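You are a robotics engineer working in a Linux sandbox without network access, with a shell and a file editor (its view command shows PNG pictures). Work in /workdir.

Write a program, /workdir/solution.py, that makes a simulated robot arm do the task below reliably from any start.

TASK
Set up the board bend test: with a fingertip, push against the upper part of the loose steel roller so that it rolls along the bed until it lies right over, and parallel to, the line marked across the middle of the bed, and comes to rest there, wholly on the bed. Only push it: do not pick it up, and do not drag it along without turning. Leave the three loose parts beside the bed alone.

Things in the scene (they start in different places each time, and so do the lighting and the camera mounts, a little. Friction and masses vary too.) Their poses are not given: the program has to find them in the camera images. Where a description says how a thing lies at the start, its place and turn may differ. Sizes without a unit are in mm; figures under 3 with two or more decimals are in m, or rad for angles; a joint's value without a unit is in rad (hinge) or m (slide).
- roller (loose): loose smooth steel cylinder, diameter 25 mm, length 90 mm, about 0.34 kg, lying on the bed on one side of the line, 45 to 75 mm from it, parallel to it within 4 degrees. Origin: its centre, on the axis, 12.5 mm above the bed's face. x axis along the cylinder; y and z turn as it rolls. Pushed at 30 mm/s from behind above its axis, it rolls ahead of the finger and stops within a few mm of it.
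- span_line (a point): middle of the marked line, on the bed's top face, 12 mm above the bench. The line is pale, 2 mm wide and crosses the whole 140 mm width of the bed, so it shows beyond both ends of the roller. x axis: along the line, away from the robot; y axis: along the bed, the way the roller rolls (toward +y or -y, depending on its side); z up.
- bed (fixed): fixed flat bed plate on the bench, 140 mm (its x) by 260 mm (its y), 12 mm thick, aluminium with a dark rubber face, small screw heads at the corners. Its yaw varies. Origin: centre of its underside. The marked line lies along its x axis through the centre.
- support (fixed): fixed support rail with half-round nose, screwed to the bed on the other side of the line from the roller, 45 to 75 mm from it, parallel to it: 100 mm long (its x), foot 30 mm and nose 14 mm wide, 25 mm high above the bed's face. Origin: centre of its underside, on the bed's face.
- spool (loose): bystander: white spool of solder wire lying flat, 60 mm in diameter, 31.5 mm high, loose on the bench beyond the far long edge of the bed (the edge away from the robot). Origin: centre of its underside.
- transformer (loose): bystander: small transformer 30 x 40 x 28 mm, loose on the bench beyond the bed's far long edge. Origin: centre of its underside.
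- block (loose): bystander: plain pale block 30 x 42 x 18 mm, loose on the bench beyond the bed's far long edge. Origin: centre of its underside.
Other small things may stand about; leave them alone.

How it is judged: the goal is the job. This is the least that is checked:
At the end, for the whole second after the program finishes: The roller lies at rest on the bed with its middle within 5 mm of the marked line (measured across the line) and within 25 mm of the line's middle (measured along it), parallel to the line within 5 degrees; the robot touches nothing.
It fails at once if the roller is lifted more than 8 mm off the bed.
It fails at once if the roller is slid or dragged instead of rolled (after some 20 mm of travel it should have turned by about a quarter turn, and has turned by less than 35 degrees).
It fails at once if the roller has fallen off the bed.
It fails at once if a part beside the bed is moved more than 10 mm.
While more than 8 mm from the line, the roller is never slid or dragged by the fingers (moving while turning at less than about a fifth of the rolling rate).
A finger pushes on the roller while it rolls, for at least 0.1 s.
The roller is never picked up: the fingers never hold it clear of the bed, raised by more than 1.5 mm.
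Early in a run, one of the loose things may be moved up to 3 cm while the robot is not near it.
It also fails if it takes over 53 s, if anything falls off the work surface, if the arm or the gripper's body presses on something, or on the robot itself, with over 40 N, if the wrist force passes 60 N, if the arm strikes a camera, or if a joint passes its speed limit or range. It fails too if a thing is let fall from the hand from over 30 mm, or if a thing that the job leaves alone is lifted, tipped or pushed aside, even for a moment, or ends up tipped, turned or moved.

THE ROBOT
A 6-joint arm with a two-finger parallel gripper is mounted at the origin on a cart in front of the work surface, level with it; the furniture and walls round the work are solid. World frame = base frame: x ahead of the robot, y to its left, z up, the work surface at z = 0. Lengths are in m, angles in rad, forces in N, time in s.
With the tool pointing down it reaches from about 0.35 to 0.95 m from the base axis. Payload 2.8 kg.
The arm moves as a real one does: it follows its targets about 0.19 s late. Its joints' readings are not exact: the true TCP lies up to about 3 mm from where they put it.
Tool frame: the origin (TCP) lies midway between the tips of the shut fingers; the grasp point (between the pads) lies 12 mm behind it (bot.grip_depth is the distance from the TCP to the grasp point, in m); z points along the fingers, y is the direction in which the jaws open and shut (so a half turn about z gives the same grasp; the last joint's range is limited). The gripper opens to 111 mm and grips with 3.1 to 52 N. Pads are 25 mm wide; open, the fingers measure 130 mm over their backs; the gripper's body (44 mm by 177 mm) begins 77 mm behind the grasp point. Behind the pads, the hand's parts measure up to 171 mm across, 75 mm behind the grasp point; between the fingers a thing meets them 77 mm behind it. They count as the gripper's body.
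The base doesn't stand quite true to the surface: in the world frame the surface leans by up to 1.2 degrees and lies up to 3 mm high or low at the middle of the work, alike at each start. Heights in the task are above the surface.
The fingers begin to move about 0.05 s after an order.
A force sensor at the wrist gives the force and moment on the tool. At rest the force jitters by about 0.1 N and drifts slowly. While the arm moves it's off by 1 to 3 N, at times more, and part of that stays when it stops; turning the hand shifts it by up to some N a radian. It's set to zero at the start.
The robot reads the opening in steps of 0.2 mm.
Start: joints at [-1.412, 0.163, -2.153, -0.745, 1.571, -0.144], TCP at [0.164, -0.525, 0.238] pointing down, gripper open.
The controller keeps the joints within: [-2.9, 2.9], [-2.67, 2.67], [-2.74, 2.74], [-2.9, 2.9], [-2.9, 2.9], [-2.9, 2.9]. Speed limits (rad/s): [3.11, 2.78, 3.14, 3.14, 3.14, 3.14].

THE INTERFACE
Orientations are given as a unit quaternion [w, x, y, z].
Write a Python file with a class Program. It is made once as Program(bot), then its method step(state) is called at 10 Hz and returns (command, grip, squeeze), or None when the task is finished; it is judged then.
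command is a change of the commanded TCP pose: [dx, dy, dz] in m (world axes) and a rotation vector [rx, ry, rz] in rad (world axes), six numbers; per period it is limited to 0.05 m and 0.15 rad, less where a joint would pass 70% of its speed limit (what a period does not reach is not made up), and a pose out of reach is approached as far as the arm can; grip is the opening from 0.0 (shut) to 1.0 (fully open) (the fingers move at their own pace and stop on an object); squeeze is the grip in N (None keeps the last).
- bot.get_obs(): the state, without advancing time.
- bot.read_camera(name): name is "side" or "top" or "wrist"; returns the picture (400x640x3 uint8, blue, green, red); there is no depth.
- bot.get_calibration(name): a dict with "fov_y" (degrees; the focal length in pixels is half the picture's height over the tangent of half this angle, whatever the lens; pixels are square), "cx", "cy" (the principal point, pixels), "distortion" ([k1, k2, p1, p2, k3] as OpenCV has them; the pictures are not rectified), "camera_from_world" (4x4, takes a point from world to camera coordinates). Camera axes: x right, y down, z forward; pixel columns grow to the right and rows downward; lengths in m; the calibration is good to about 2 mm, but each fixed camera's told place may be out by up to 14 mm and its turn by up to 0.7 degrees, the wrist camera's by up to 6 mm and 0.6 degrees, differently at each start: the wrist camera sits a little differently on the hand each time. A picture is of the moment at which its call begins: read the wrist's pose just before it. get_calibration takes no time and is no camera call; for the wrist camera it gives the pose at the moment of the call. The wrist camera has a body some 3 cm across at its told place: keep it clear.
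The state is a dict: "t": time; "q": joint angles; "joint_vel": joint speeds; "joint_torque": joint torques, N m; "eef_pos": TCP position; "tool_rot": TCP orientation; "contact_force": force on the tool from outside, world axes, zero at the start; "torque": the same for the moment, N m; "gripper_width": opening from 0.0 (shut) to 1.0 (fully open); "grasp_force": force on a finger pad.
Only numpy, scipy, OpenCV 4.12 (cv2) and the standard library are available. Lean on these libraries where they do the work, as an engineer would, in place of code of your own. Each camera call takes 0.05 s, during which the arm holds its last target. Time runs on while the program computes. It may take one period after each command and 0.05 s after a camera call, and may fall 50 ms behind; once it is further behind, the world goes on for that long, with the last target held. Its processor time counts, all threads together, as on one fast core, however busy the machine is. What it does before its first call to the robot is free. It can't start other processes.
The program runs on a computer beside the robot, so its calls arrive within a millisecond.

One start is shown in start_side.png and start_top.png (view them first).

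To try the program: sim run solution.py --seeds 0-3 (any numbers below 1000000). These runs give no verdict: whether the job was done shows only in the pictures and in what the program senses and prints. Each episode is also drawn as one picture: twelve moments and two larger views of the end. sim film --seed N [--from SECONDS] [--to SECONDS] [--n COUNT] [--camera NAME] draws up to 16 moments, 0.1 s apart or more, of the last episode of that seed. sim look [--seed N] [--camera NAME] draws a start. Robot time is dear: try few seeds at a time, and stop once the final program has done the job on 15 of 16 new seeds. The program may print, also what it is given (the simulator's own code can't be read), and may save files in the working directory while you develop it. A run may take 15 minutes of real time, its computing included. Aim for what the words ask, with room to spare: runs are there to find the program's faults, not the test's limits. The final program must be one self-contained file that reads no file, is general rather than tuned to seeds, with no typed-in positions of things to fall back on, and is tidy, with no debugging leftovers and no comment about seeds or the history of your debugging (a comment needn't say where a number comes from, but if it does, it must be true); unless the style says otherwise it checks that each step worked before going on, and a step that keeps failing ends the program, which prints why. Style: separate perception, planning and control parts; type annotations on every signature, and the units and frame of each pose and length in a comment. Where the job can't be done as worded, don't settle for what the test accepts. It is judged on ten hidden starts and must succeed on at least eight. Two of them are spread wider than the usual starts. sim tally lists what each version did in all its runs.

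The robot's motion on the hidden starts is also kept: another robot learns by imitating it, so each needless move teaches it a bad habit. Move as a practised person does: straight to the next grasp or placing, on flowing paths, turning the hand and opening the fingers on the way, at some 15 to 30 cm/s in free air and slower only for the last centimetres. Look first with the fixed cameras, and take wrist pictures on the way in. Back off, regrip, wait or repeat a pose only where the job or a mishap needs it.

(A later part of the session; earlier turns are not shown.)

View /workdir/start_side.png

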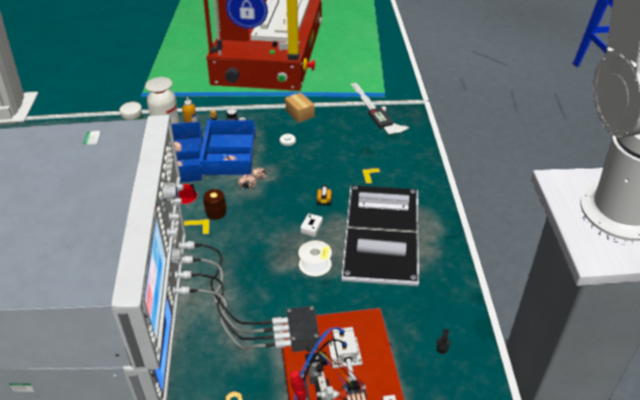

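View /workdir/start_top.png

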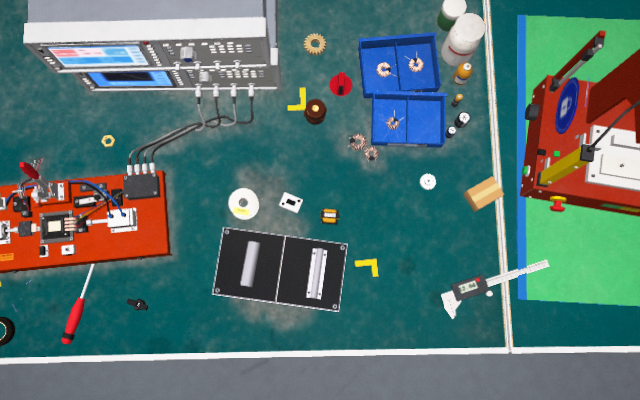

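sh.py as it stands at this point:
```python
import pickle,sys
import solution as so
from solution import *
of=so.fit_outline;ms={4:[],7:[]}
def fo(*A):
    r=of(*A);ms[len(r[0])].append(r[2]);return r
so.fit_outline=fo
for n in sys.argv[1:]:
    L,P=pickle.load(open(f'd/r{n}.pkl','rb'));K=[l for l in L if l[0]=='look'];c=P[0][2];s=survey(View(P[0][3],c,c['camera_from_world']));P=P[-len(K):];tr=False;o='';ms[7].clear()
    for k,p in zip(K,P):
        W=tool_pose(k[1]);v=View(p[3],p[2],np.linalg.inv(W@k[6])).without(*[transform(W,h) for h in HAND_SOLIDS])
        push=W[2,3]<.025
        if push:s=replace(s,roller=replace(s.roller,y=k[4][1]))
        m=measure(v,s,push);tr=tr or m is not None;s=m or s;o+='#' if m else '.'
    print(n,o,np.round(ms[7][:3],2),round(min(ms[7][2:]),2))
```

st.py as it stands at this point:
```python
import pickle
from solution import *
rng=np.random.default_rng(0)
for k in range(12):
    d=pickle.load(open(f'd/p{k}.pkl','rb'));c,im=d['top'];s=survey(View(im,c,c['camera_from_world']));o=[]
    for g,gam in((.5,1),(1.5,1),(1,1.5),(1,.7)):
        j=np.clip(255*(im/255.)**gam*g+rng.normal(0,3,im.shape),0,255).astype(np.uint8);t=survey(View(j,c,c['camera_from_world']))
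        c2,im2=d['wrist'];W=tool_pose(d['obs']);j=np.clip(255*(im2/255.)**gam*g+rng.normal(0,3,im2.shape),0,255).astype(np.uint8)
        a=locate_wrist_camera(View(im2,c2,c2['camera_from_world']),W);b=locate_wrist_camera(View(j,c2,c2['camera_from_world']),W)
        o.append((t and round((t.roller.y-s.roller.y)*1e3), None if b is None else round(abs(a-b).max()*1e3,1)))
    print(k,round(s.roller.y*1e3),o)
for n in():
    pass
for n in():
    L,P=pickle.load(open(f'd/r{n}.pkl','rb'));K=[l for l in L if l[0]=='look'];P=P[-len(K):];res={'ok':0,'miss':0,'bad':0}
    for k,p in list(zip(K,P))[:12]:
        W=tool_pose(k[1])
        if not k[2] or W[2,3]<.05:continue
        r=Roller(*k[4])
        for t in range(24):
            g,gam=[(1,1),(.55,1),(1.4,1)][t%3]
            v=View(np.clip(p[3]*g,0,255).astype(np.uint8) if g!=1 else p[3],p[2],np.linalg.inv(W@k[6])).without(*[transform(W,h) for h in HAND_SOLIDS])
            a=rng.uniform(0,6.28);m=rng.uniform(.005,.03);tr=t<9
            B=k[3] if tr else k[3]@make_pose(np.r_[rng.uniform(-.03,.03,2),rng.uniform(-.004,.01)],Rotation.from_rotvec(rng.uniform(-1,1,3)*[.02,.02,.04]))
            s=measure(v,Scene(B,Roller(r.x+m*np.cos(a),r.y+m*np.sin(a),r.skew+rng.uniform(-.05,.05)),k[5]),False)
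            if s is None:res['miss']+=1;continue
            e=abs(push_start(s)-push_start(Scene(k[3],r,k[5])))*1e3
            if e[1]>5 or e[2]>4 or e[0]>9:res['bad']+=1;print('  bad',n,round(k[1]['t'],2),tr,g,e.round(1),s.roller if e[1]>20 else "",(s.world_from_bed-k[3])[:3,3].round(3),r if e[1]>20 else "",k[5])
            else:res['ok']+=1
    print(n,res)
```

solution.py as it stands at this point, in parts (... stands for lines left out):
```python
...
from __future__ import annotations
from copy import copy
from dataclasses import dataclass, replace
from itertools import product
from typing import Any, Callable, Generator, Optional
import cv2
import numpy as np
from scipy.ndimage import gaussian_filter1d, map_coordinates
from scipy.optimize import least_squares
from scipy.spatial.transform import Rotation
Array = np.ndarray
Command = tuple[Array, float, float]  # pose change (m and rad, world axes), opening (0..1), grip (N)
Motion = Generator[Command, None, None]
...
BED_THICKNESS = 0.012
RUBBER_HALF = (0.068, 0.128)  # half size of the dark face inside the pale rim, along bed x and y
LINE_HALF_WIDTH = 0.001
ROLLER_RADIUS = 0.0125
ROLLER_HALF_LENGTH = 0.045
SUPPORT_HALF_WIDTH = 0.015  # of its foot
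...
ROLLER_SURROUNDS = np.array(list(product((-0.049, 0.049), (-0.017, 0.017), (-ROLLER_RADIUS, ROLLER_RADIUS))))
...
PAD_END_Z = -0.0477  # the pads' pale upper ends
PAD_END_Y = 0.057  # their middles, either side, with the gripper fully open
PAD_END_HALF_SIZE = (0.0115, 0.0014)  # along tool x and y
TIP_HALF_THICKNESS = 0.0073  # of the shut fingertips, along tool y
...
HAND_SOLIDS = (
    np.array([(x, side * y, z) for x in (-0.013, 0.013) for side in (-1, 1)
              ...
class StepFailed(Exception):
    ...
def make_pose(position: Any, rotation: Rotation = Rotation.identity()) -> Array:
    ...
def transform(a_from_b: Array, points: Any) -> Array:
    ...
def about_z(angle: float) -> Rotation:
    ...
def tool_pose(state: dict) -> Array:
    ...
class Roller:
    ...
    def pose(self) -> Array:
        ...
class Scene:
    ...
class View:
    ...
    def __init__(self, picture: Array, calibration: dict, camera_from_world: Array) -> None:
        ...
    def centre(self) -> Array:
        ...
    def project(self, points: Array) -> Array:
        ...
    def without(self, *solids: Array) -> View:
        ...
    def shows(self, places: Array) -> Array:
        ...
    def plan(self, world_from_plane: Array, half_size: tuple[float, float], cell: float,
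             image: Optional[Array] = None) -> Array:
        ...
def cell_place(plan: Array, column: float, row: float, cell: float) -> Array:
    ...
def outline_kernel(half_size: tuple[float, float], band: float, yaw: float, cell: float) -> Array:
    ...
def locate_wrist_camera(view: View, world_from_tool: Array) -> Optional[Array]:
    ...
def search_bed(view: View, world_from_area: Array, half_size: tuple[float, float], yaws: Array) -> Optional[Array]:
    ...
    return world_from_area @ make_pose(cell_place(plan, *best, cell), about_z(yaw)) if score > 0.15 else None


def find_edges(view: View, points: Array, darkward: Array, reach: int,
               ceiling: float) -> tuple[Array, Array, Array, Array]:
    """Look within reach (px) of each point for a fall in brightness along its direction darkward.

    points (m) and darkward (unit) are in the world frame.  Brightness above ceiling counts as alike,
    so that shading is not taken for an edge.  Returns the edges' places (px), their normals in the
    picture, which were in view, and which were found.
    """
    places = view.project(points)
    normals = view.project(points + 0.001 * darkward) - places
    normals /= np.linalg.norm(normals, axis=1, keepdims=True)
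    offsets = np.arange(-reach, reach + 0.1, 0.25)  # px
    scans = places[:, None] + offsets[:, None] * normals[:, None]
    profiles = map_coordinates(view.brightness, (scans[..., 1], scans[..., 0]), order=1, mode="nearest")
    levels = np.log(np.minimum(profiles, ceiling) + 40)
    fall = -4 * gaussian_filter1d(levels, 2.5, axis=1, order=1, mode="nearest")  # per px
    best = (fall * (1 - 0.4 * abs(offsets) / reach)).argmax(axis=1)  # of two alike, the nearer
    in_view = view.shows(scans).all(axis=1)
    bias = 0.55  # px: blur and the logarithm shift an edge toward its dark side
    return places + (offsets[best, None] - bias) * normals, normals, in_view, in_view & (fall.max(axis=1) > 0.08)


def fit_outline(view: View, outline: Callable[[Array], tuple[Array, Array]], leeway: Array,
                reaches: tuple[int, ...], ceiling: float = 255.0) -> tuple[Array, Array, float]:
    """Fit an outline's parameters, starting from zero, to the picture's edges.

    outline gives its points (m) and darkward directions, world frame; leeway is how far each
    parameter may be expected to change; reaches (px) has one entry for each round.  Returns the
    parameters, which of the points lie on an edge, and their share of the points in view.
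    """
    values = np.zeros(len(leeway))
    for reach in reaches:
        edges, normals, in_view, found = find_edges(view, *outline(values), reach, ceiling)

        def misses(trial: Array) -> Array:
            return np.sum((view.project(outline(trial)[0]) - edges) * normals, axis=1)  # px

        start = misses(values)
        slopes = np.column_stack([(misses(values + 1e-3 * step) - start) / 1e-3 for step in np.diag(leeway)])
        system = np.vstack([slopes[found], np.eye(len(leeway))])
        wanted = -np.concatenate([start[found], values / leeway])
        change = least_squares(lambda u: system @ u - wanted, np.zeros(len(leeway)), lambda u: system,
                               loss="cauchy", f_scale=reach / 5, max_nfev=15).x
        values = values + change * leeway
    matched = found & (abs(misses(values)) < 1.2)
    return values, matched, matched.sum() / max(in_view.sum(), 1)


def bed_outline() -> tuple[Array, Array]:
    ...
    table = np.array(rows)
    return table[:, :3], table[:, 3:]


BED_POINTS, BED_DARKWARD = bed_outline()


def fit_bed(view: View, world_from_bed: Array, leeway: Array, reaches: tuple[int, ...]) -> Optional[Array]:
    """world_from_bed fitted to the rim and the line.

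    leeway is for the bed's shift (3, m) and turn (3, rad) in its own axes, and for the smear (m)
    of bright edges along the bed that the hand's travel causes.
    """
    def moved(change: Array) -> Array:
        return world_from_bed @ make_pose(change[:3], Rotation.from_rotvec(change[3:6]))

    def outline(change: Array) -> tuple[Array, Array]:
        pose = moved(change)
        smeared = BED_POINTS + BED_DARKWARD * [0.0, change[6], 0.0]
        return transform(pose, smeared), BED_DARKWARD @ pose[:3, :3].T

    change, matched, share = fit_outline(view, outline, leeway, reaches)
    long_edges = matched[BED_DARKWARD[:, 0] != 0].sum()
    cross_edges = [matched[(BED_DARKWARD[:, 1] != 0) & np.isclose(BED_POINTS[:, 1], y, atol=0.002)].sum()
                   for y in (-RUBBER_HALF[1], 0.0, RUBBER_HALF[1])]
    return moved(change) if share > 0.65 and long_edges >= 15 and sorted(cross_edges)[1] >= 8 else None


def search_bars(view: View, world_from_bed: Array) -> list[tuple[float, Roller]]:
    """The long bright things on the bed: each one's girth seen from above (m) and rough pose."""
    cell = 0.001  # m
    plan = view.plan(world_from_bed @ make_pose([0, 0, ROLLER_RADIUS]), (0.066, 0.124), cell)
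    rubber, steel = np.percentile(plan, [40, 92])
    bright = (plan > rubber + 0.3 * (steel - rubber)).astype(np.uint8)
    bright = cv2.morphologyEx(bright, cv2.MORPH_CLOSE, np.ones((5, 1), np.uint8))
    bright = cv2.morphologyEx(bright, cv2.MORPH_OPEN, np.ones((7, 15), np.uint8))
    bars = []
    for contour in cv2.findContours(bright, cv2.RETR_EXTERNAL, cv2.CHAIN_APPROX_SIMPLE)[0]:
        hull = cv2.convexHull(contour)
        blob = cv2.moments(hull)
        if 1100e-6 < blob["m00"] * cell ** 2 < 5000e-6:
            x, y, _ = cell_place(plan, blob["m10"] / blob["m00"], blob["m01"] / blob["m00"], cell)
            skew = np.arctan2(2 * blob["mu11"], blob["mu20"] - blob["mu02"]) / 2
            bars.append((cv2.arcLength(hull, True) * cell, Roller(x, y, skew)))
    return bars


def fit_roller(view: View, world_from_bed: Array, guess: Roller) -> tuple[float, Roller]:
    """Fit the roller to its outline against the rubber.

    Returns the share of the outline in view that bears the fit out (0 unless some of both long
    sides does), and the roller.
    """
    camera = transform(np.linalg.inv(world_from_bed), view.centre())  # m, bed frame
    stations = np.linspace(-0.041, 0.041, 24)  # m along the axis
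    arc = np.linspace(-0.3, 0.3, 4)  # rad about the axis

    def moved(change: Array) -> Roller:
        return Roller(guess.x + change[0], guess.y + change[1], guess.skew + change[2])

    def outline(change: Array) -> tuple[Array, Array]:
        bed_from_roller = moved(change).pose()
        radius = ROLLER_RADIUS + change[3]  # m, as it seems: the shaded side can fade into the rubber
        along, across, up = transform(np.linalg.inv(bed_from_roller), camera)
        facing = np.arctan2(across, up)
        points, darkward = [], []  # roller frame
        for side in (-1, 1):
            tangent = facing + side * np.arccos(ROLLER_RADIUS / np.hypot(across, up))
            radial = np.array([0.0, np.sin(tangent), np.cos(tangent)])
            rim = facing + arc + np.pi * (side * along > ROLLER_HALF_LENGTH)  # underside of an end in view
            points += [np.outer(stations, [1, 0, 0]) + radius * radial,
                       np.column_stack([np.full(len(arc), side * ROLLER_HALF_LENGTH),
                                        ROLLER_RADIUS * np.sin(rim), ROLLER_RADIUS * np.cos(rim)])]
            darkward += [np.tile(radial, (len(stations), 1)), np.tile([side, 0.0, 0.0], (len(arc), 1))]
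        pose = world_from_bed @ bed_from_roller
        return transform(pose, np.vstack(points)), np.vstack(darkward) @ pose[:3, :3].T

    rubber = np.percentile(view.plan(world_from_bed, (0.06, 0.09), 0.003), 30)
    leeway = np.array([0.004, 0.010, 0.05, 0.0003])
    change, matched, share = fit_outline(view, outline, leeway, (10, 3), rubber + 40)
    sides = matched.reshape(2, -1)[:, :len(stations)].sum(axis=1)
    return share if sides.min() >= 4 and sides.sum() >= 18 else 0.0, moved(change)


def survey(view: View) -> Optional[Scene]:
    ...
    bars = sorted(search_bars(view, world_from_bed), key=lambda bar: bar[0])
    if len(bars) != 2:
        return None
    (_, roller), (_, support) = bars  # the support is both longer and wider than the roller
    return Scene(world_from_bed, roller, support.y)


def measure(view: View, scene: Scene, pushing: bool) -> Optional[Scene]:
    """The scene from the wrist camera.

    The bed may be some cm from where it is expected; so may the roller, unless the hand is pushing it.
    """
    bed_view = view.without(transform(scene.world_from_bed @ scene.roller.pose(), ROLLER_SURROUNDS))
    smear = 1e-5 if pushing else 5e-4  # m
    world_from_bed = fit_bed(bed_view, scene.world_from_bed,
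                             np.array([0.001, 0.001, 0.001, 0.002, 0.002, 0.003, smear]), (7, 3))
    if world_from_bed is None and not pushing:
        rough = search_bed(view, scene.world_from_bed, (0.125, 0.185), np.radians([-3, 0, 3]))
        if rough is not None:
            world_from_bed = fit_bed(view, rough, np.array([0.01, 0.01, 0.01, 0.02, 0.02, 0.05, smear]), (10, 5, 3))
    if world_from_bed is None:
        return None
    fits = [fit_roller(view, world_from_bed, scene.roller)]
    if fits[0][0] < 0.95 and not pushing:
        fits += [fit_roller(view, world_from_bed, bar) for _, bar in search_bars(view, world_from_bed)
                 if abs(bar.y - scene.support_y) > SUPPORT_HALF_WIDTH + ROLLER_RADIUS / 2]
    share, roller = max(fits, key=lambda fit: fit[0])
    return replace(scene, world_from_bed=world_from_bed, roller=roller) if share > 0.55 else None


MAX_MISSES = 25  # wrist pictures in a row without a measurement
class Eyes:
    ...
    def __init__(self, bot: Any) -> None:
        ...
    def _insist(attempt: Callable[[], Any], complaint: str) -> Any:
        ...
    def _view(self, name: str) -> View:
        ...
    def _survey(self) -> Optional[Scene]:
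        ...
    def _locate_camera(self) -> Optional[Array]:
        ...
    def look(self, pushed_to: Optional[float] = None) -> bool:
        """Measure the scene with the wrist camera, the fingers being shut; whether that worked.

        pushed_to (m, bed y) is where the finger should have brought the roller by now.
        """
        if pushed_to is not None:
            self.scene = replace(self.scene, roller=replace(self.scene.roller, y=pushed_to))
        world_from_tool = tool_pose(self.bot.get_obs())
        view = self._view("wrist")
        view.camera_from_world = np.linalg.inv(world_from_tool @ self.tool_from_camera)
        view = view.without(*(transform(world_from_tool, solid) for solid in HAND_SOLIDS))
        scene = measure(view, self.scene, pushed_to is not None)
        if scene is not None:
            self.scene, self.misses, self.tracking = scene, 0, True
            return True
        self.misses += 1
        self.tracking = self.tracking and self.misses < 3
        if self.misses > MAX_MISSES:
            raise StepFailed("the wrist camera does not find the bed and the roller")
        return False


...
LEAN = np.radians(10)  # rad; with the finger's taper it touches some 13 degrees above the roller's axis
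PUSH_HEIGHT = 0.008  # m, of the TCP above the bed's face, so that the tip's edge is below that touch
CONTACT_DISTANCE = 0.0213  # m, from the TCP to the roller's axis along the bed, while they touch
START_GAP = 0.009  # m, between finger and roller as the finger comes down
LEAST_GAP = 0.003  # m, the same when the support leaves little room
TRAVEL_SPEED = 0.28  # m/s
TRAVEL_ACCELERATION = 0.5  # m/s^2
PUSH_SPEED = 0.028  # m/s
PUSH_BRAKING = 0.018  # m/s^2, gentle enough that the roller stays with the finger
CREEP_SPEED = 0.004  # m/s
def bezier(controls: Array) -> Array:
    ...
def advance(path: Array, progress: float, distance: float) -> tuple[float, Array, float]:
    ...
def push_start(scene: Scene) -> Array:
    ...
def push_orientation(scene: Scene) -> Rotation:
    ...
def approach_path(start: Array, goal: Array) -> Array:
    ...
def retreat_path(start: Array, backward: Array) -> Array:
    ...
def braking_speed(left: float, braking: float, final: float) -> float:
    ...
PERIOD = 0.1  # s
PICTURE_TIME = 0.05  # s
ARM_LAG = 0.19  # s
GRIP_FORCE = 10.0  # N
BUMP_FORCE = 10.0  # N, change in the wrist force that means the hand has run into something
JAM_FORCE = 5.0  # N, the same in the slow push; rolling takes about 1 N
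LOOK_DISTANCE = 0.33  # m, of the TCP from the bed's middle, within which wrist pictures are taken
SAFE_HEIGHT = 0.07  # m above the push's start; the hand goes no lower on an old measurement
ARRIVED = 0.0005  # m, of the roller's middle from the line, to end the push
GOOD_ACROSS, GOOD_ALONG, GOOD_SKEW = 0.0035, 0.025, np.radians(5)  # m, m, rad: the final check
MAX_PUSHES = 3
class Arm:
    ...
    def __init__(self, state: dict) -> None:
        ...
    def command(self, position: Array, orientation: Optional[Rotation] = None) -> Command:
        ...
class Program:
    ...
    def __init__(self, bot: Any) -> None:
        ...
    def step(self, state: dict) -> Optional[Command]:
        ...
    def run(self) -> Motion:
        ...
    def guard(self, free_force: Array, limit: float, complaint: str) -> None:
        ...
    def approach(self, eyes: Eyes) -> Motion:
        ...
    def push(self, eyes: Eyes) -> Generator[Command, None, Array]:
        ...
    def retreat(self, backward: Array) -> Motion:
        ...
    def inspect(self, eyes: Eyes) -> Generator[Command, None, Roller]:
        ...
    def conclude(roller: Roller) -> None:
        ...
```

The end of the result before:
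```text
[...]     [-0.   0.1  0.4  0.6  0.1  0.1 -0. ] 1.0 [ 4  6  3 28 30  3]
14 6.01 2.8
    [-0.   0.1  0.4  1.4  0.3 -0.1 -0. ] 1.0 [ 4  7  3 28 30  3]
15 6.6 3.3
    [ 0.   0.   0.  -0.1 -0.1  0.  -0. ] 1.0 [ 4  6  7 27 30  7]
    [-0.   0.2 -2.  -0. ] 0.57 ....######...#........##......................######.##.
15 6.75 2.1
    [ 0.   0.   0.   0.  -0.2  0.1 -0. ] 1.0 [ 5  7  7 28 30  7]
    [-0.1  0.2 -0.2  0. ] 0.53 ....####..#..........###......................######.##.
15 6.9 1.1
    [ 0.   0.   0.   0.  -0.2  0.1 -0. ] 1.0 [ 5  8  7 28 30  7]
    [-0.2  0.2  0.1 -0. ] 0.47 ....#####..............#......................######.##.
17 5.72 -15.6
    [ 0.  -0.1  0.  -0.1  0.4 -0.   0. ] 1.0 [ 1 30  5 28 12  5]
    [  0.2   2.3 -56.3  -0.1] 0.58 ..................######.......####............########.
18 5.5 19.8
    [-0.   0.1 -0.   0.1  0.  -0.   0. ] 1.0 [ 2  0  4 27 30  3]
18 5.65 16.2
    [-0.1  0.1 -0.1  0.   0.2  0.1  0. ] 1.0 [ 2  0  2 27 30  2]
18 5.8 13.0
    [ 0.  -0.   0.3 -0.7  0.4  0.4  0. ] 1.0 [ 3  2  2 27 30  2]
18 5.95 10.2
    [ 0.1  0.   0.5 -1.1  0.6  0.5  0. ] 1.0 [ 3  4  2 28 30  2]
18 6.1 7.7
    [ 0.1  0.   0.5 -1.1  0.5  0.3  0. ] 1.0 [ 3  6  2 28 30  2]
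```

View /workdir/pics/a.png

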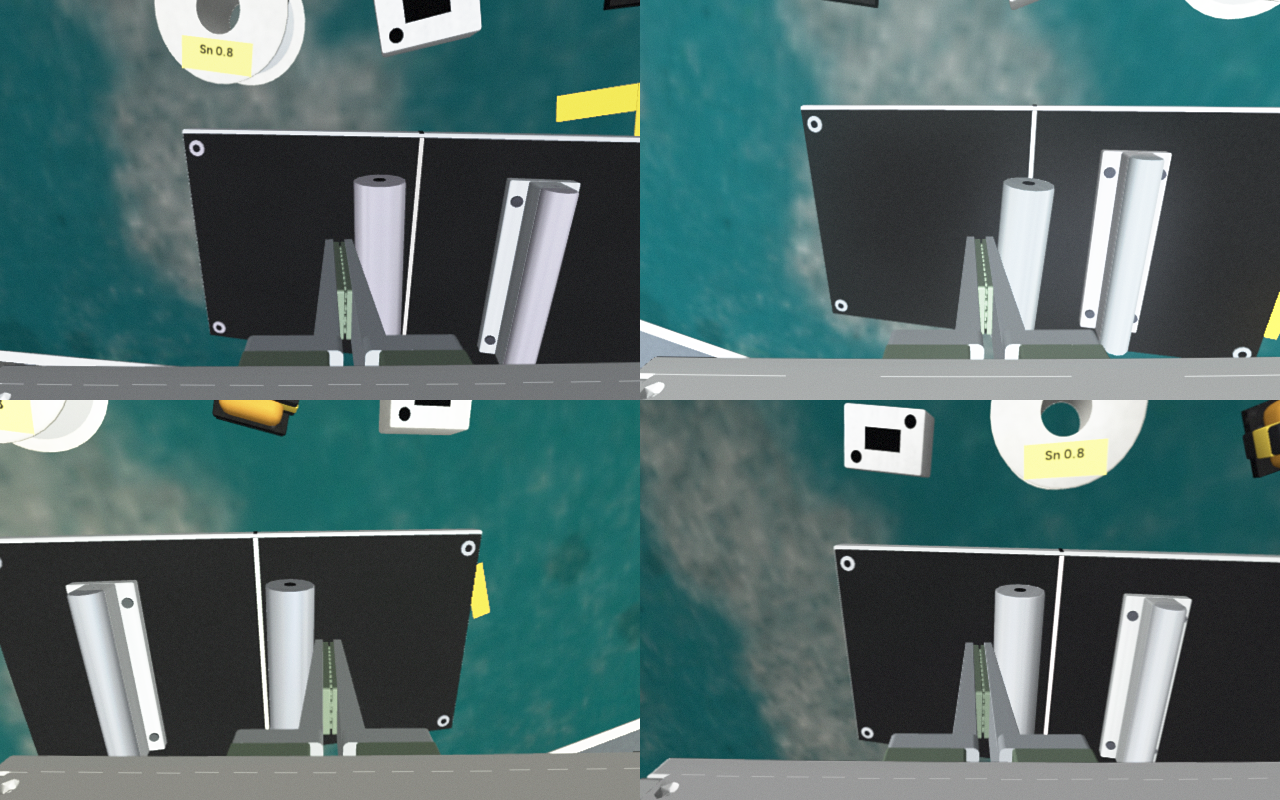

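```bash
cd /workdir; python3 - <<'E'
s=open('solution.py').read()
def rep(a,b):
    global s
    assert s.count(a)==1,a
    s=s.replace(a,b)
rep("    levels = np.log(np.minimum(profiles, ceiling) + 40)\n","    levels = np.log(np.minimum(profiles, profiles.min(axis=1, keepdims=True) + headroom) + 40)\n")
rep('''Brightness above ceiling counts as alike,
    so that shading is not taken for an edge.  Returns the edges' places (px), their normals in the
    picture, which were in view, and which were found.''','''All that is more than headroom (grey
    levels) above a scan's darkest counts as alike, so that shading is not taken for an edge.
    Returns the edges' places (px), their normals in the picture, which were in view, and which
    were found.''')
s=s.replace("ceiling","headroom")
rep("    rubber = np.percentile(view.plan(world_from_bed, (0.06, 0.09), 0.003), 30)\n","")
rep("(10, 3), rubber + 40)","(10, 3), headroom=45.0)")
rep('''    rubber, steel = np.percentile(plan, [40, 92])
''','''    plan = cv2.morphologyEx(plan, cv2.MORPH_TOPHAT, np.ones((55, 1), np.uint8))  # takes out glare
    rubber, steel = np.percentile(plan, [40, 92])
''')
rep("leeway: Array, reaches: tuple[int, ...]) -> Optional[Array]:","leeway: Array, reaches: tuple[int, ...],\n            crossings: int) -> Optional[Array]:")
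rep("that the hand's travel causes.\n","that the hand's travel causes.  Of the line and the bed's two\n    ends, as many as crossings must be found.\n")
rep('''    return moved(change) if share > 0.65 and long_edges >= 15 and sorted(cross_edges)[1] >= 8 else None
''','''    enough = share > 0.65 and long_edges >= 15 and sum(count >= 8 for count in cross_edges) >= crossings
    return moved(change) if enough else None
''')
rep("def measure(view: View, scene: Scene, pushing: bool)","def measure(view: View, scene: Scene, tracking: bool, pushing: bool)")
rep('''    The bed may be some cm from where it is expected; so may the roller, unless the hand is pushing it.
''','''    The bed and the roller may be some cm from where they are expected, unless the hand is pushing.
    While tracking (the bed was measured just now) less of the bed need be in view.
''')
rep('''    world_from_bed = fit_bed(bed_view, scene.world_from_bed,
                             np.array([0.001, 0.001, 0.001, 0.002, 0.002, 0.003, smear]), (7, 3))
''','''    near = np.array([0.001, 0.001, 0.001, 0.002, 0.002, 0.003, smear])
    far = np.array([0.01, 0.01, 0.01, 0.02, 0.02, 0.05, smear])
    world_from_bed = fit_bed(bed_view, scene.world_from_bed, near, (7, 3), 1 if tracking or pushing else 2)
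''')
rep("fit_bed(view, rough, np.array([0.01, 0.01, 0.01, 0.02, 0.02, 0.05, smear]), (10, 5, 3))","fit_bed(view, rough, far, (10, 5, 3), 2)")
rep("measure(view, self.scene, pushed_to","measure(view, self.scene, self.tracking, pushed_to")
open('solution.py','w').write(s)
E
cat > sh.py <<'E'
import pickle,sys
from solution import *
for n in sys.argv[1:]:
    L,P=pickle.load(open(f'd/r{n}.pkl','rb'));K=[l for l in L if l[0]=='look'];c=P[0][2];s=survey(View(P[0][3],c,c['camera_from_world']));g=[round(b[0]*1e3) for b in search_bars(View(P[0][3],c,c['camera_from_world']),s.world_from_bed)];P=P[-len(K):];tr=False;o='';E=[];Z=[]
    for k,p in zip(K,P):
        W=tool_pose(k[1]);v=View(p[3],p[2],np.linalg.inv(W@k[6])).without(*[transform(W,h) for h in HAND_SOLIDS])
        tip=transform(np.linalg.inv(s.world_from_bed),W[:3,3]);push=tip[2]<.016;sd=np.sign(tip[1])
        if push:s=replace(s,roller=replace(s.roller,y=sd*min(sd*s.roller.y,sd*tip[1]-CONTACT_DISTANCE)))
        m=measure(v,s,tr,push);tr=tr or m is not None;s=m or s;o+='#' if m else '.'
        if push:Z.append(s.world_from_bed[:3,3]*1e3)
    print(n,o,g,'bed drift',np.ptp(Z,axis=0).round(1),f'end {s.roller.x*1e3:.1f} {s.roller.y*1e3:.1f} {np.degrees(s.roller.skew):.1f}')
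E
python3 sh.py 7 8 9 10 11 12 13 14 15 16 17 18; python3 st.py | sed 's/np.float64//g' | cut -c1-70
sed -i 's/,k\[5\]),False)/,k[5]),tr,False)/;s/^for n in():$/for n in(14,15,17,18):/;s/range(12):/range(0):/;s/e\[0\]>9/e[0]>28/;s/e\[1\]>5/e[1]>12/' st.py; OMP_NUM_THREADS=1 python3 st.py | cut -c1-90 | tail -30
```

```bash
cd /workdir; cat solution.py; awk 'length>120' solution.py; python3 -m pyflakes solution.py
```

```text
7 ################################# [261, 225] bed drift [0.1 0.2 0.5] end -0.9 0.3 -3.5
8 .############################### [261, 225] bed drift [0.1 0.3 0.2] end 2.8 0.2 -3.5
9 ##################################### [258, 224] bed drift [0.3 0.4 0.4] end -0.4 -0.3 -0.3
10 ##################################### [259, 224] bed drift [0.2 0.3 0.4] end -0.3 -0.3 0.1
11 ########################################### [223, 256] bed drift [0.5 0.4 0.5] end -12.5 0.0 -1.9
12 ################################## [261, 227] bed drift [0.3 0.2 0.7] end -1.7 -0.2 -2.6
13 ..############################### [260, 226] bed drift [0.4 0.3 0.6] end 1.1 -0.2 -1.7
14 #################################### [223, 258] bed drift [0.1 0.3 0.4] end 1.1 0.5 2.3
15 ###################################### [226, 258] bed drift [0.1 0.5 0.6] end -14.4 0.7 -3.2
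16 ###########################.########## [226, 260] bed drift [0.4 0.5 0.6] end -8.6 -0.1 -1.8
17 ###########################.######### [258, 224] bed drift [0.3 0.4 0.2] end 1.5 -0.7 -1.2
18 ######################################## [225, 258] bed drift [0.4 0.6 1. ] end 3.4 0.1 -0.1
0 -48 [(0, (0.2)), (0, (0.0)), (0, (0.2)), (0, (0.1))]
1 -60 [(0, (0.1)), (0, (0.1)), (0, (0.1)), (0, (0.0))]
2 -64 [(0, (0.0)), (5, (0.2)), (0, (0.0)), (0, (0.0))]
3 -53 [(0, (0.0)), (0, (0.0)), (0, (0.1)), (0, (0.1))]
4 -64 [(0, (0.3)), (0, (0.1)), (0, (0.3)), (0, (0.0))]
5 74 [(0, (0.0)), (0, (0.0)), (0, (0.0)), (0, (0.0))]
6 47 [(0, (0.0)), (0, (0.5)), (0, (0.2)), (0, (0.0))]
7 -51 [(0, (0.0)), (0, (0.2)), (0, (0.0)), (0, (0.1))]
8 58 [(0, (0.0)), (0, (0.2)), (5, (0.0)), (0, (0.0))]
9 60 [(0, (0.0)), (0, (0.2)), (0, (0.0)), (0, (0.0))]
10 64 [(0, (0.0)), (0, (0.0)), (0, (0.0)), (0, (0.0))]
11 -70 [(0, (0.0)), (0, (0.0)), (0, (0.0)), (0, (0.0))]
  bad 14 1.36 False 0.55 [4.  6.8 5.7]  [-0.001 -0.007  0.007]  -0.05722770632368703
14 {'ok': 287, 'miss': 0, 'bad': 1}
  bad 15 1.95 False 0.55 [ 4.6  9.6 11.3]  [-0.001 -0.009  0.016]  -0.04527986923969209
  bad 15 1.95 False 1 [ 4.5 10.6 11.5]  [-0.001 -0.009  0.016]  -0.04527986923969209
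  bad 15 1.95 False 1.4 [ 4.8 11.9 12.7]  [-0.001 -0.01   0.017]  -0.04527986923969209
  bad 15 2.1 False 1.4 [0.4 8.1 9.8]  [ 0.    -0.007  0.014]  -0.04527986923969209
  bad 15 2.1 False 0.55 [0.7 6.  8.5]  [ 0.    -0.006  0.012]  -0.04527986923969209
15 {'ok': 259, 'miss': 0, 'bad': 5}
17 {'ok': 186, 'miss': 6, 'bad': 0}
Traceback (most recent call last):
  File "/workdir/st.py", line 27, in <module>
    e=abs(push_start(s)-push_start(Scene(k[3],r,k[5])))*1e3
          ~~~~~~~~~~^^^
  File "/workdir/solution.py", line 490, in push_start
    raise StepFailed("there is no room for the fingers between the roller and the support")
solution.StepFailed: there is no room for the fingers between the roller and the support
```

```text
"""Roll the loose steel roller onto the bed's marked line with the shut fingertips.

The top camera finds the bed and the roller roughly.  On the way in and all through the push the
wrist camera measures both against the hand, and the push eases off as the roller nears the line.
The hand leans over the roller, so that the flat back of a fingertip meets it above its axis at an
angle that does not depend on the hand's height; much higher up, friction would stop it turning.

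Lengths are in m, angles in rad, times in s, forces in N, picture places in px (column, row).
A pose named a_from_b is a 4x4 matrix that takes points from frame b to frame a.  The frames:
  world   the robot's base
  bed     origin in the middle of the marked line, on the bed's face; x along the line, away from
          the robot; y along the bed; z up
  tool    origin at the TCP; z along the fingers; y the way the jaws open
  camera  x right, y down, z forward
"""
from __future__ import annotations

from copy import copy
from dataclasses import dataclass, replace
from itertools import product
from typing import Any, Callable, Generator, Optional

import cv2
import numpy as np
from scipy.ndimage import gaussian_filter1d, map_coordinates
from scipy.optimize import least_squares
from scipy.spatial.transform import Rotation

Array = np.ndarray
Command = tuple[Array, float, float]  # pose change (m and rad, world axes), opening (0..1), grip (N)
Motion = Generator[Command, None, None]

# The things (m).
BED_THICKNESS = 0.012
RUBBER_HALF = (0.068, 0.128)  # half size of the dark face inside the pale rim, along bed x and y
LINE_HALF_WIDTH = 0.001
ROLLER_RADIUS = 0.0125
ROLLER_HALF_LENGTH = 0.045
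SUPPORT_HALF_WIDTH = 0.015  # of its foot
# Corners of a box (roller frame) that holds the roller from one picture to the next.
ROLLER_SURROUNDS = np.array(list(product((-0.049, 0.049), (-0.017, 0.017), (-ROLLER_RADIUS, ROLLER_RADIUS))))

# The hand (m, tool frame).
PAD_END_Z = -0.0477  # the pads' pale upper ends
PAD_END_Y = 0.057  # their middles, either side, with the gripper fully open
PAD_END_HALF_SIZE = (0.0115, 0.0014)  # along tool x and y
TIP_HALF_THICKNESS = 0.0073  # of the shut fingertips, along tool y
# Corners of convex solids that enclose the shut fingers and the body, to tell what they hide.
HAND_SOLIDS = (
    np.array([(x, side * y, z) for x in (-0.013, 0.013) for side in (-1, 1)
              for y, z in ((0.0085, 0.001), (0.013, -0.080))]),
    np.array([(x, y, z) for x in (-0.030, 0.013) for y in (-0.034, 0.034) for z in (-0.072, -0.100)]),
    np.array([(x, y, z) for x in (-0.030, 0.017) for y in (-0.100, 0.100) for z in (-0.088, -0.100)]),
)


class StepFailed(Exception):
    """A step of the job did not work; the message says why."""


def make_pose(position: Any, rotation: Rotation = Rotation.identity()) -> Array:
    """Pose of a frame with this origin (m) and orientation in its parent frame."""
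    pose = np.eye(4)
    pose[:3, :3] = rotation.as_matrix()
    pose[:3, 3] = position
    return pose


def transform(a_from_b: Array, points: Any) -> Array:
    """Points (m) of frame b in frame a."""
    return np.asarray(points) @ a_from_b[:3, :3].T + a_from_b[:3, 3]


def about_z(angle: float) -> Rotation:
    """Turn (rad) about the z axis."""
    return Rotation.from_rotvec([0.0, 0.0, angle])


def tool_pose(state: dict) -> Array:
    """world_from_tool as the joints' readings give it."""
    return make_pose(state["eef_pos"], Rotation.from_quat(state["tool_rot"], scalar_first=True))


# ------------------------------------------------------------------------------------ perception


@dataclass(frozen=True)
class Roller:
    """The roller on the bed: its middle (m) and its axis' angle to the line (rad), bed frame."""

    x: float
    y: float
    skew: float

    def pose(self) -> Array:
        """bed_from_roller, with x along the roller's axis and z up."""
        return make_pose([self.x, self.y, ROLLER_RADIUS], about_z(self.skew))


@dataclass(frozen=True)
class Scene:
    """What is known of the work."""

    world_from_bed: Array
    roller: Roller
    support_y: float  # m, bed frame


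class View:
    """One picture and the camera that took it."""

    def __init__(self, picture: Array, calibration: dict, camera_from_world: Array) -> None:
        focal = picture.shape[0] / 2 / np.tan(np.radians(calibration["fov_y"]) / 2)  # px
        self.matrix = np.array([[focal, 0, calibration["cx"]], [0, focal, calibration["cy"]], [0, 0, 1]])
        self.distortion = np.asarray(calibration["distortion"], float)
        self.camera_from_world = camera_from_world
        self.picture = picture
        self.brightness = cv2.max(cv2.max(picture[..., 0], picture[..., 1]), picture[..., 2]).astype(np.float32)
        self.hidden = np.pad(np.zeros(np.subtract(picture.shape[:2], 2), np.uint8), 1, constant_values=1)

    def centre(self) -> Array:
        """The camera's place (m, world frame)."""
        return np.linalg.inv(self.camera_from_world)[:3, 3]

    def project(self, points: Array) -> Array:
        """Picture places (px) of points (m, world frame)."""
        seen = transform(self.camera_from_world, points)
        return cv2.projectPoints(seen, np.zeros(3), np.zeros(3), self.matrix, self.distortion)[0][:, 0]

    def without(self, *solids: Array) -> View:
        """This view less what lies behind convex solids (their corners in m, world frame)."""
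        view = copy(self)
        view.hidden = self.hidden.copy()
        for corners in solids:
            cv2.fillConvexPoly(view.hidden, cv2.convexHull(self.project(corners).astype(np.int32)), 1)
        return view

    def shows(self, places: Array) -> Array:
        """Which places (px) lie in the picture and are not hidden."""
        return map_coordinates(self.hidden, (places[..., 1], places[..., 0]), order=0, cval=1) == 0

    def plan(self, world_from_plane: Array, half_size: tuple[float, float], cell: float,
             image: Optional[Array] = None) -> Array:
        """The brightness (or image) redrawn on a plane: columns along its x, rows along its y.

        half_size and cell are in m; the plane's origin is the middle cell.
        """
        columns, rows = (round(half / cell) for half in half_size)
        plane_from_cell = np.array([[cell, 0, -columns * cell], [0, cell, -rows * cell], [0, 0, 1]])
        camera_from_cell = (self.camera_from_world @ world_from_plane)[:3, [0, 1, 3]] @ plane_from_cell
        maps = cv2.initUndistortRectifyMap(self.matrix, self.distortion, np.linalg.inv(camera_from_cell),
                                           np.eye(3), (2 * columns + 1, 2 * rows + 1), cv2.CV_32FC1)
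        source = self.brightness if image is None else image
        return cv2.remap(source, *maps, cv2.INTER_LINEAR, borderMode=cv2.BORDER_REPLICATE)


def cell_place(plan: Array, column: float, row: float, cell: float) -> Array:
    """Place (m, in the plane's frame) of a cell of a plan; cell is its size (m)."""
    return np.array([column - plan.shape[1] // 2, row - plan.shape[0] // 2, 0.0]) * cell


def outline_kernel(half_size: tuple[float, float], band: float, yaw: float, cell: float) -> Array:
    """Filter giving the mean just inside a rectangle's outline less the mean just outside it.

    half_size, band (the width averaged over) and cell are in m; yaw (rad) turns the rectangle.
    """
    reach = int((np.hypot(*half_size) + band) / cell) + 1
    x, y = np.meshgrid(*[np.arange(-reach, reach + 1) * cell] * 2)
    beyond = np.maximum(abs(x * np.cos(yaw) + y * np.sin(yaw)) - half_size[0],
                        abs(y * np.cos(yaw) - x * np.sin(yaw)) - half_size[1])
    inside, outside = (np.clip((band / 2 - abs(beyond + shift)) / cell + 0.5, 0, 1) for shift in (band / 2, -band / 2))
    return (inside / inside.sum() - outside / outside.sum()).astype(np.float32)


def locate_wrist_camera(view: View, world_from_tool: Array) -> Optional[Array]:
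    """tool_from_camera, its place corrected by where the open pads' pale ends show."""
    cell = 0.00025  # m
    told = np.linalg.inv(view.camera_from_world @ world_from_tool)
    kernel = outline_kernel(PAD_END_HALF_SIZE, 0.0012, 0.0, cell)
    seen = []  # m, tool frame: where the rays to the two ends meet the plane they should lie in
    for side in (-1, 1):
        expected = np.array([0.0, side * PAD_END_Y, PAD_END_Z])
        plan = view.plan(world_from_tool @ make_pose(expected), (0.026, 0.016), cell,
                         view.picture[..., 1].astype(np.float32))
        _, contrast, _, best = cv2.minMaxLoc(cv2.filter2D(plan, -1, kernel))
        if contrast < 15:
            return None
        seen.append(expected + cell_place(plan, *best, cell))
    scale = 2 * PAD_END_Y / np.linalg.norm(seen[1] - seen[0])
    place = np.array([0.0, 0.0, PAD_END_Z]) - scale * (np.mean(seen, axis=0) - told[:3, 3])
    if np.linalg.norm(place - told[:3, 3]) > 0.014:
        return None
    return make_pose(place, Rotation.from_matrix(told[:3, :3]))


def search_bed(view: View, world_from_area: Array, half_size: tuple[float, float], yaws: Array) -> Optional[Array]:
    """Rough world_from_bed: the best dark rectangle in an area (half_size in m), among yaws (rad)."""
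    cell = 0.005  # m
    plan = view.plan(world_from_area, half_size, cell, cv2.GaussianBlur(view.brightness, (0, 0), 1.0))
    bench = np.percentile(plan, 65)
    darkness = 1 - np.minimum(plan / np.float32(bench), 1)
    darkness[view.plan(world_from_area, half_size, cell, view.hidden) > 0] = 0.25  # between bench and rubber
    columns, rows = (round(half / cell) for half in RUBBER_HALF)
    wholly_inside = np.zeros(plan.shape, np.uint8)
    wholly_inside[rows:-rows, columns:-columns] = 1
    matches = []
    for yaw in yaws:
        scores = cv2.filter2D(darkness, -1, outline_kernel(RUBBER_HALF, 0.015, yaw, cell))
        _, score, _, best = cv2.minMaxLoc(scores, wholly_inside)
        matches.append((score, yaw, best))
    score, yaw, best = max(matches)
    return world_from_area @ make_pose(cell_place(plan, *best, cell), about_z(yaw)) if score > 0.15 else None


def find_edges(view: View, points: Array, darkward: Array, reach: int,
               headroom: float) -> tuple[Array, Array, Array, Array]:
    """Look within reach (px) of each point for a fall in brightness along its direction darkward.

    points (m) and darkward (unit) are in the world frame.  All that is more than headroom (grey
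    levels) above a scan's darkest counts as alike, so that shading is not taken for an edge.
    Returns the edges' places (px), their normals in the picture, which were in view, and which
    were found.
    """
    places = view.project(points)
    normals = view.project(points + 0.001 * darkward) - places
    normals /= np.linalg.norm(normals, axis=1, keepdims=True)
    offsets = np.arange(-reach, reach + 0.1, 0.25)  # px
    scans = places[:, None] + offsets[:, None] * normals[:, None]
    profiles = map_coordinates(view.brightness, (scans[..., 1], scans[..., 0]), order=1, mode="nearest")
    levels = np.log(np.minimum(profiles, profiles.min(axis=1, keepdims=True) + headroom) + 40)
    fall = -4 * gaussian_filter1d(levels, 2.5, axis=1, order=1, mode="nearest")  # per px
    best = (fall * (1 - 0.4 * abs(offsets) / reach)).argmax(axis=1)  # of two alike, the nearer
    in_view = view.shows(scans).all(axis=1)
    bias = 0.55  # px: blur and the logarithm shift an edge toward its dark side
    return places + (offsets[best, None] - bias) * normals, normals, in_view, in_view & (fall.max(axis=1) > 0.08)


def fit_outline(view: View, outline: Callable[[Array], tuple[Array, Array]], leeway: Array,
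                reaches: tuple[int, ...], headroom: float = 255.0) -> tuple[Array, Array, float]:
    """Fit an outline's parameters, starting from zero, to the picture's edges.

    outline gives its points (m) and darkward directions, world frame; leeway is how far each
    parameter may be expected to change; reaches (px) has one entry for each round.  Returns the
    parameters, which of the points lie on an edge, and their share of the points in view.
    """
    values = np.zeros(len(leeway))
    for reach in reaches:
        edges, normals, in_view, found = find_edges(view, *outline(values), reach, headroom)

        def misses(trial: Array) -> Array:
            return np.sum((view.project(outline(trial)[0]) - edges) * normals, axis=1)  # px

        start = misses(values)
        slopes = np.column_stack([(misses(values + 1e-3 * step) - start) / 1e-3 for step in np.diag(leeway)])
        system = np.vstack([slopes[found], np.eye(len(leeway))])
        wanted = -np.concatenate([start[found], values / leeway])
        change = least_squares(lambda u: system @ u - wanted, np.zeros(len(leeway)), lambda u: system,
                               loss="cauchy", f_scale=reach / 5, max_nfev=15).x
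        values = values + change * leeway
    matched = found & (abs(misses(values)) < 1.2)
    return values, matched, matched.sum() / max(in_view.sum(), 1)


def bed_outline() -> tuple[Array, Array]:
    """Points (m) on the edges of the rubber and of the line, and their darkward directions, bed frame."""
    along_x, along_y = np.linspace(-0.065, 0.065, 30), np.linspace(-0.122, 0.122, 30)
    rows = []
    for side in (-1, 1):
        rows += [(side * RUBBER_HALF[0], y, 0, -side, 0, 0) for y in along_y]
        rows += [(x, side * RUBBER_HALF[1], 0, 0, -side, 0) for x in along_x]
        rows += [(x, side * LINE_HALF_WIDTH, 0, 0, side, 0) for x in along_x]
    table = np.array(rows)
    return table[:, :3], table[:, 3:]


BED_POINTS, BED_DARKWARD = bed_outline()


def fit_bed(view: View, world_from_bed: Array, leeway: Array, reaches: tuple[int, ...],
            crossings: int) -> Optional[Array]:
    """world_from_bed fitted to the rim and the line.

    leeway is for the bed's shift (3, m) and turn (3, rad) in its own axes, and for the smear (m)
    of bright edges along the bed that the hand's travel causes.  Of the line and the bed's two
    ends, as many as crossings must be found.
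    """
    def moved(change: Array) -> Array:
        return world_from_bed @ make_pose(change[:3], Rotation.from_rotvec(change[3:6]))

    def outline(change: Array) -> tuple[Array, Array]:
        pose = moved(change)
        smeared = BED_POINTS + BED_DARKWARD * [0.0, change[6], 0.0]
        return transform(pose, smeared), BED_DARKWARD @ pose[:3, :3].T

    change, matched, share = fit_outline(view, outline, leeway, reaches)
    long_edges = matched[BED_DARKWARD[:, 0] != 0].sum()
    cross_edges = [matched[(BED_DARKWARD[:, 1] != 0) & np.isclose(BED_POINTS[:, 1], y, atol=0.002)].sum()
                   for y in (-RUBBER_HALF[1], 0.0, RUBBER_HALF[1])]
    enough = share > 0.65 and long_edges >= 15 and sum(count >= 8 for count in cross_edges) >= crossings
    return moved(change) if enough else None


def search_bars(view: View, world_from_bed: Array) -> list[tuple[float, Roller]]:
    """The long bright things on the bed: each one's girth seen from above (m) and rough pose."""
< truncated lines 305-371 >
...roller, support.y)


def measure(view: View, scene: Scene, tracking: bool, pushing: bool) -> Optional[Scene]:
    """The scene from the wrist camera.

    The bed and the roller may be some cm from where they are expected, unless the hand is pushing.
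    While tracking (the bed was measured just now) less of the bed need be in view.
    """
    bed_view = view.without(transform(scene.world_from_bed @ scene.roller.pose(), ROLLER_SURROUNDS))
    smear = 1e-5 if pushing else 5e-4  # m
    near = np.array([0.001, 0.001, 0.001, 0.002, 0.002, 0.003, smear])
    far = np.array([0.01, 0.01, 0.01, 0.02, 0.02, 0.05, smear])
    world_from_bed = fit_bed(bed_view, scene.world_from_bed, near, (7, 3), 1 if tracking or pushing else 2)
    if world_from_bed is None and not pushing:
        rough = search_bed(view, scene.world_from_bed, (0.125, 0.185), np.radians([-3, 0, 3]))
        if rough is not None:
            world_from_bed = fit_bed(view, rough, far, (10, 5, 3), 2)
    if world_from_bed is None:
        return None
    fits = [fit_roller(view, world_from_bed, scene.roller)]
    if fits[0][0] < 0.95 and not pushing:
        fits += [fit_roller(view, world_from_bed, bar) for _, bar in search_bars(view, world_from_bed)
                 if abs(bar.y - scene.support_y) > SUPPORT_HALF_WIDTH + ROLLER_RADIUS / 2]
    share, roller = max(fits, key=lambda fit: fit[0])
    return replace(scene, world_from_bed=world_from_bed, roller=roller) if share > 0.55 else None


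MAX_MISSES = 25  # wrist pictures in a row without a measurement


class Eyes:
    """Takes the pictures and keeps the latest knowledge of the scene."""

    def __init__(self, bot: Any) -> None:
        self.bot = bot
        self.misses = 0  # wrist pictures in a row that gave no measurement
        self.tracking = False  # whether one of the last three gave one
        self.scene = self._insist(self._survey, "the top camera shows no bed with a roller and a support on it")
        self.tool_from_camera = self._insist(self._locate_camera, "the wrist camera does not show the open pads")

    @staticmethod
    def _insist(attempt: Callable[[], Any], complaint: str) -> Any:
        for _ in range(4):
            result = attempt()
            if result is not None:
                return result
        raise StepFailed(complaint)

    def _view(self, name: str) -> View:
        calibration = self.bot.get_calibration(name)
        return View(self.bot.read_camera(name), calibration, calibration["camera_from_world"])

    def _survey(self) -> Optional[Scene]:
        return survey(self._view("top"))

    def _locate_camera(self) -> Optional[Array]:
        world_from_tool = tool_pose(self.bot.get_obs())
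        return locate_wrist_camera(self._view("wrist"), world_from_tool)

    def look(self, pushed_to: Optional[float] = None) -> bool:
        """Measure the scene with the wrist camera, the fingers being shut; whether that worked.

        pushed_to (m, bed y) is where the finger should have brought the roller by now.
        """
        if pushed_to is not None:
            self.scene = replace(self.scene, roller=replace(self.scene.roller, y=pushed_to))
        world_from_tool = tool_pose(self.bot.get_obs())
        view = self._view("wrist")
        view.camera_from_world = np.linalg.inv(world_from_tool @ self.tool_from_camera)
        view = view.without(*(transform(world_from_tool, solid) for solid in HAND_SOLIDS))
        scene = measure(view, self.scene, self.tracking, pushed_to is not None)
        if scene is not None:
            self.scene, self.misses, self.tracking = scene, 0, True
            return True
        self.misses += 1
        self.tracking = self.tracking and self.misses < 3
        if self.misses > MAX_MISSES:
            raise StepFailed("the wrist camera does not find the bed and the roller")
        return False


# -------------------------------------------------------------------------------------- planning

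LEAN = np.radians(10)  # rad; with the finger's taper it touches some 13 degrees above the roller's axis
PUSH_HEIGHT = 0.008  # m, of the TCP above the bed's face, so that the tip's edge is below that touch
CONTACT_DISTANCE = 0.0213  # m, from the TCP to the roller's axis along the bed, while they touch
START_GAP = 0.009  # m, between finger and roller as the finger comes down
LEAST_GAP = 0.003  # m, the same when the support leaves little room
TRAVEL_SPEED = 0.28  # m/s
TRAVEL_ACCELERATION = 0.5  # m/s^2
PUSH_SPEED = 0.028  # m/s
PUSH_BRAKING = 0.018  # m/s^2, gentle enough that the roller stays with the finger
CREEP_SPEED = 0.004  # m/s


def bezier(controls: Array) -> Array:
    """Closely spaced points (m) of the cubic curve with these four control points, in their frame."""
    u = np.linspace(0, 1, 300)[:, None]
    return np.hstack([(1 - u) ** 3, 3 * u * (1 - u) ** 2, 3 * u ** 2 * (1 - u), u ** 3]) @ controls


def advance(path: Array, progress: float, distance: float) -> tuple[float, Array, float]:
    """Go a distance (m) along a path from progress (0..1): new progress, place and length left (m)."""
    lengths = np.concatenate([[0], np.cumsum(np.linalg.norm(np.diff(path, axis=0), axis=1))])
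    marks = np.linspace(0, 1, len(path))
    done = min(np.interp(progress, marks, lengths) + distance, lengths[-1])
    place = np.array([np.interp(done, lengths, column) for column in path.T])
    return float(np.interp(done, lengths, marks)), place, lengths[-1] - done


def push_start(scene: Scene) -> Array:
    """Where the TCP comes down (m, world frame): behind the roller's middle, seen from the line."""
    roller, gap = scene.roller, START_GAP
    side = np.sign(roller.y)
    if side * scene.support_y > 0:
        room = abs(scene.support_y - roller.y) - SUPPORT_HALF_WIDTH - CONTACT_DISTANCE - TIP_HALF_THICKNESS
        gap = min(gap, room / 2)
        if gap < LEAST_GAP:
            raise StepFailed("there is no room for the fingers between the roller and the support")
    behind = [0.0, side * (CONTACT_DISTANCE + gap), PUSH_HEIGHT - ROLLER_RADIUS]
    return transform(scene.world_from_bed @ roller.pose(), behind)


def push_orientation(scene: Scene) -> Rotation:
    """The hand's orientation (world frame): down and leaning toward the line, a finger's back
    facing the roller, the camera on the side away from the robot."""
    yaw = np.arctan2(scene.world_from_bed[1, 0], scene.world_from_bed[0, 0])
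    return about_z(yaw) * Rotation.from_rotvec([np.pi + np.sign(scene.roller.y) * LEAN, 0, 0])


def approach_path(start: Array, goal: Array) -> Array:
    """One sweep from start that ends straight down onto goal (m, world frame)."""
    span = np.linalg.norm((goal - start)[:2])
    over = goal + [0, 0, np.clip(0.4 * span, 0.045, 0.13)]
    midway = np.append((start[:2] + goal[:2]) / 2, max(start[2] - 0.1 * span, over[2]))
    return bezier(np.array([start, midway, over, goal]))


def retreat_path(start: Array, backward: Array) -> Array:
    """From start (m, world frame) a little backward (unit vector), off the roller, and up."""
    up = np.array([0.0, 0.0, 1.0])
    back = start + 0.005 * backward
    return bezier(np.array([start, back + 0.004 * up, back + 0.02 * up, back + 0.055 * up]))


def braking_speed(left: float, braking: float, final: float) -> float:
    """The speed (m/s) from which braking (m/s^2) gets down to final (m/s) within left (m)."""
    return float(np.sqrt(final ** 2 + 2 * braking * max(left, 0.0)))


# --------------------------------------------------------------------------------------- control

PERIOD = 0.1  # s
PICTURE_TIME = 0.05  # s
ARM_LAG = 0.19  # s
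GRIP_FORCE = 10.0  # N
BUMP_FORCE = 10.0  # N, change in the wrist force that means the hand has run into something
JAM_FORCE = 5.0  # N, the same in the slow push; rolling takes about 1 N
LOOK_DISTANCE = 0.33  # m, of the TCP from the bed's middle, within which wrist pictures are taken
SAFE_HEIGHT = 0.07  # m above the push's start; the hand goes no lower on an old measurement
ARRIVED = 0.0005  # m, of the roller's middle from the line, to end the push
GOOD_ACROSS, GOOD_ALONG, GOOD_SKEW = 0.0035, 0.025, np.radians(5)  # m, m, rad: the final check
MAX_PUSHES = 3


class Arm:
    """Keeps the commanded TCP pose (m, world frame) and turns new targets into commands."""

    def __init__(self, state: dict) -> None:
        self.position = np.array(state["eef_pos"], float)
        self.orientation = Rotation.from_quat(state["tool_rot"], scalar_first=True)

    def command(self, position: Array, orientation: Optional[Rotation] = None) -> Command:
        """The command toward this pose (m, world frame), within one period's limits, fingers shut."""
        shift = position - self.position
        turn = np.zeros(3) if orientation is None else (orientation * self.orientation.inv()).as_rotvec()
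        shift *= 0.049 / max(np.linalg.norm(shift), 0.049)
        turn *= 0.145 / max(np.linalg.norm(turn), 0.145)
        self.position = self.position + shift
        self.orientation = Rotation.from_rotvec(turn) * self.orientation
        return np.concatenate([shift, turn]), 0.0, GRIP_FORCE


class Program:
    """Look, come down behind the roller, push it onto the line, lift off and check."""

    def __init__(self, bot: Any) -> None:
        self.bot = bot
        self.state = bot.get_obs()
        self.arm = Arm(self.state)
        self.job = self.run()

    def step(self, state: dict) -> Optional[Command]:
        self.state = state
        return next(self.job, None)

    def run(self) -> Motion:
        try:
            eyes = Eyes(self.bot)
            for _ in range(MAX_PUSHES):
                yield from self.approach(eyes)
                backward = yield from self.push(eyes)
                yield from self.retreat(backward)
                roller = yield from self.inspect(eyes)
                if abs(roller.y) <= GOOD_ACROSS:
                    break
            self.conclude(roller)
        except StepFailed as failure:
            print(f"Stopped: {failure}.")
            if self.arm.position[2] < BED_THICKNESS + SAFE_HEIGHT:
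                yield from self.retreat(np.zeros(3))

    def guard(self, free_force: Array, limit: float, complaint: str) -> None:
        """End the job if the wrist force is over limit (N) away from free_force (N, world axes)."""
        if np.linalg.norm(self.state["contact_force"] - free_force) > limit:
            raise StepFailed(complaint)

    def approach(self, eyes: Eyes) -> Motion:
        """Sweep to behind the roller, turning the hand, shutting it and measuring on the way."""
        start, facing = self.arm.position, self.arm.orientation
        goal = push_start(eyes.scene)
        free_force = self.state["contact_force"]
        progress, speed, left = 0.0, 0.0, np.inf
        while left > 0.001:
            period = PERIOD
            if np.linalg.norm((self.state["eef_pos"] - eyes.scene.world_from_bed[:3, 3])[:2]) < LOOK_DISTANCE:
                eyes.look()
                period += PICTURE_TIME
            goal = goal + 0.5 * (push_start(eyes.scene) - goal)
            limit = braking_speed(left - speed * period, 0.7 * TRAVEL_ACCELERATION, PUSH_SPEED)
            speed = min(speed + TRAVEL_ACCELERATION * period, TRAVEL_SPEED, limit)
            if self.arm.position[2] - goal[2] < SAFE_HEIGHT:
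                self.guard(free_force, BUMP_FORCE, "the hand ran into something on its way down")
                if not eyes.tracking:
                    speed = 0.0
            else:
                free_force = self.state["contact_force"]
            progress, place, left = advance(approach_path(start, goal), progress, speed * period)
            turned = np.sin(min(progress / 0.7, 1.0) * np.pi / 2)
            turn = Rotation.from_rotvec(turned * (push_orientation(eyes.scene) * facing.inv()).as_rotvec())
            yield self.arm.command(place, turn * facing)

    def push(self, eyes: Eyes) -> Generator[Command, None, Array]:
        """Roll the roller to the line, easing off.  Returns the way back (unit, world frame)."""
        period = PERIOD + PICTURE_TIME
        side = np.sign(eyes.scene.roller.y)
        forward = -side * (eyes.scene.world_from_bed @ eyes.scene.roller.pose())[:3, 1]
        free_force, deadline = self.state["contact_force"], self.state["t"] + 12.0
        speed = PUSH_SPEED
        while self.state["t"] < deadline:
            self.guard(free_force, JAM_FORCE, "the roller does not roll freely")
            bed_from_world = np.linalg.inv(eyes.scene.world_from_bed)
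            finger_left = side * transform(bed_from_world, self.state["eef_pos"])[1] - CONTACT_DISTANCE
            if finger_left < -0.006:
                raise StepFailed("the finger has gone all the way but the roller has not")
            eyes.look(pushed_to=side * min(side * eyes.scene.roller.y, finger_left))
            left = side * eyes.scene.roller.y - speed * ARM_LAG  # m, once the arm has caught up
            if left < ARRIVED:
                return -forward
            speed = min(PUSH_SPEED, braking_speed(left - speed * period - ARRIVED, PUSH_BRAKING, CREEP_SPEED))
            rise = 0.3 * (PUSH_HEIGHT - transform(bed_from_world, self.arm.position)[2])
            yield self.arm.command(self.arm.position + speed * period * forward + [0.0, 0.0, rise])
        raise StepFailed("the roller does not reach the line")

    def retreat(self, backward: Array) -> Motion:
        """Take the finger off the roller along backward (unit or zero, world frame) and lift it."""
        path = retreat_path(self.arm.position, backward)
        progress, speed, left = 0.0, 0.0, np.inf
        while left > 0.001:
            speed = min(speed + TRAVEL_ACCELERATION * PERIOD, braking_speed(left, TRAVEL_ACCELERATION, 0.02))
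            progress, place, left = advance(path, progress, speed * PERIOD)
            yield self.arm.command(place)

    def inspect(self, eyes: Eyes) -> Generator[Command, None, Roller]:
        """The roller, once two pictures in a row show it at rest."""
        deadline = self.state["t"] + 5.0
        before = None
        while self.state["t"] < deadline:
            now = eyes.scene.roller if eyes.look() else None
            if now and before and abs(now.y - before.y) < 0.0003:
                return now
            before = now
            yield self.arm.command(self.arm.position)
        raise StepFailed("the roller does not come to rest")

    @staticmethod
    def conclude(roller: Roller) -> None:
        """Say where the roller lies, and whether that will do."""
        where = (f"the roller lies {roller.y * 1000:+.1f} mm across the line and {roller.x * 1000:+.1f} mm "
                 f"along it, at {np.degrees(roller.skew):+.1f} degrees to it")
        good = abs(roller.y) <= GOOD_ACROSS and abs(roller.x) <= GOOD_ALONG and abs(roller.skew) <= GOOD_SKEW
        print(f"Done: {where}." if good else f"Not done: {where}.")
```

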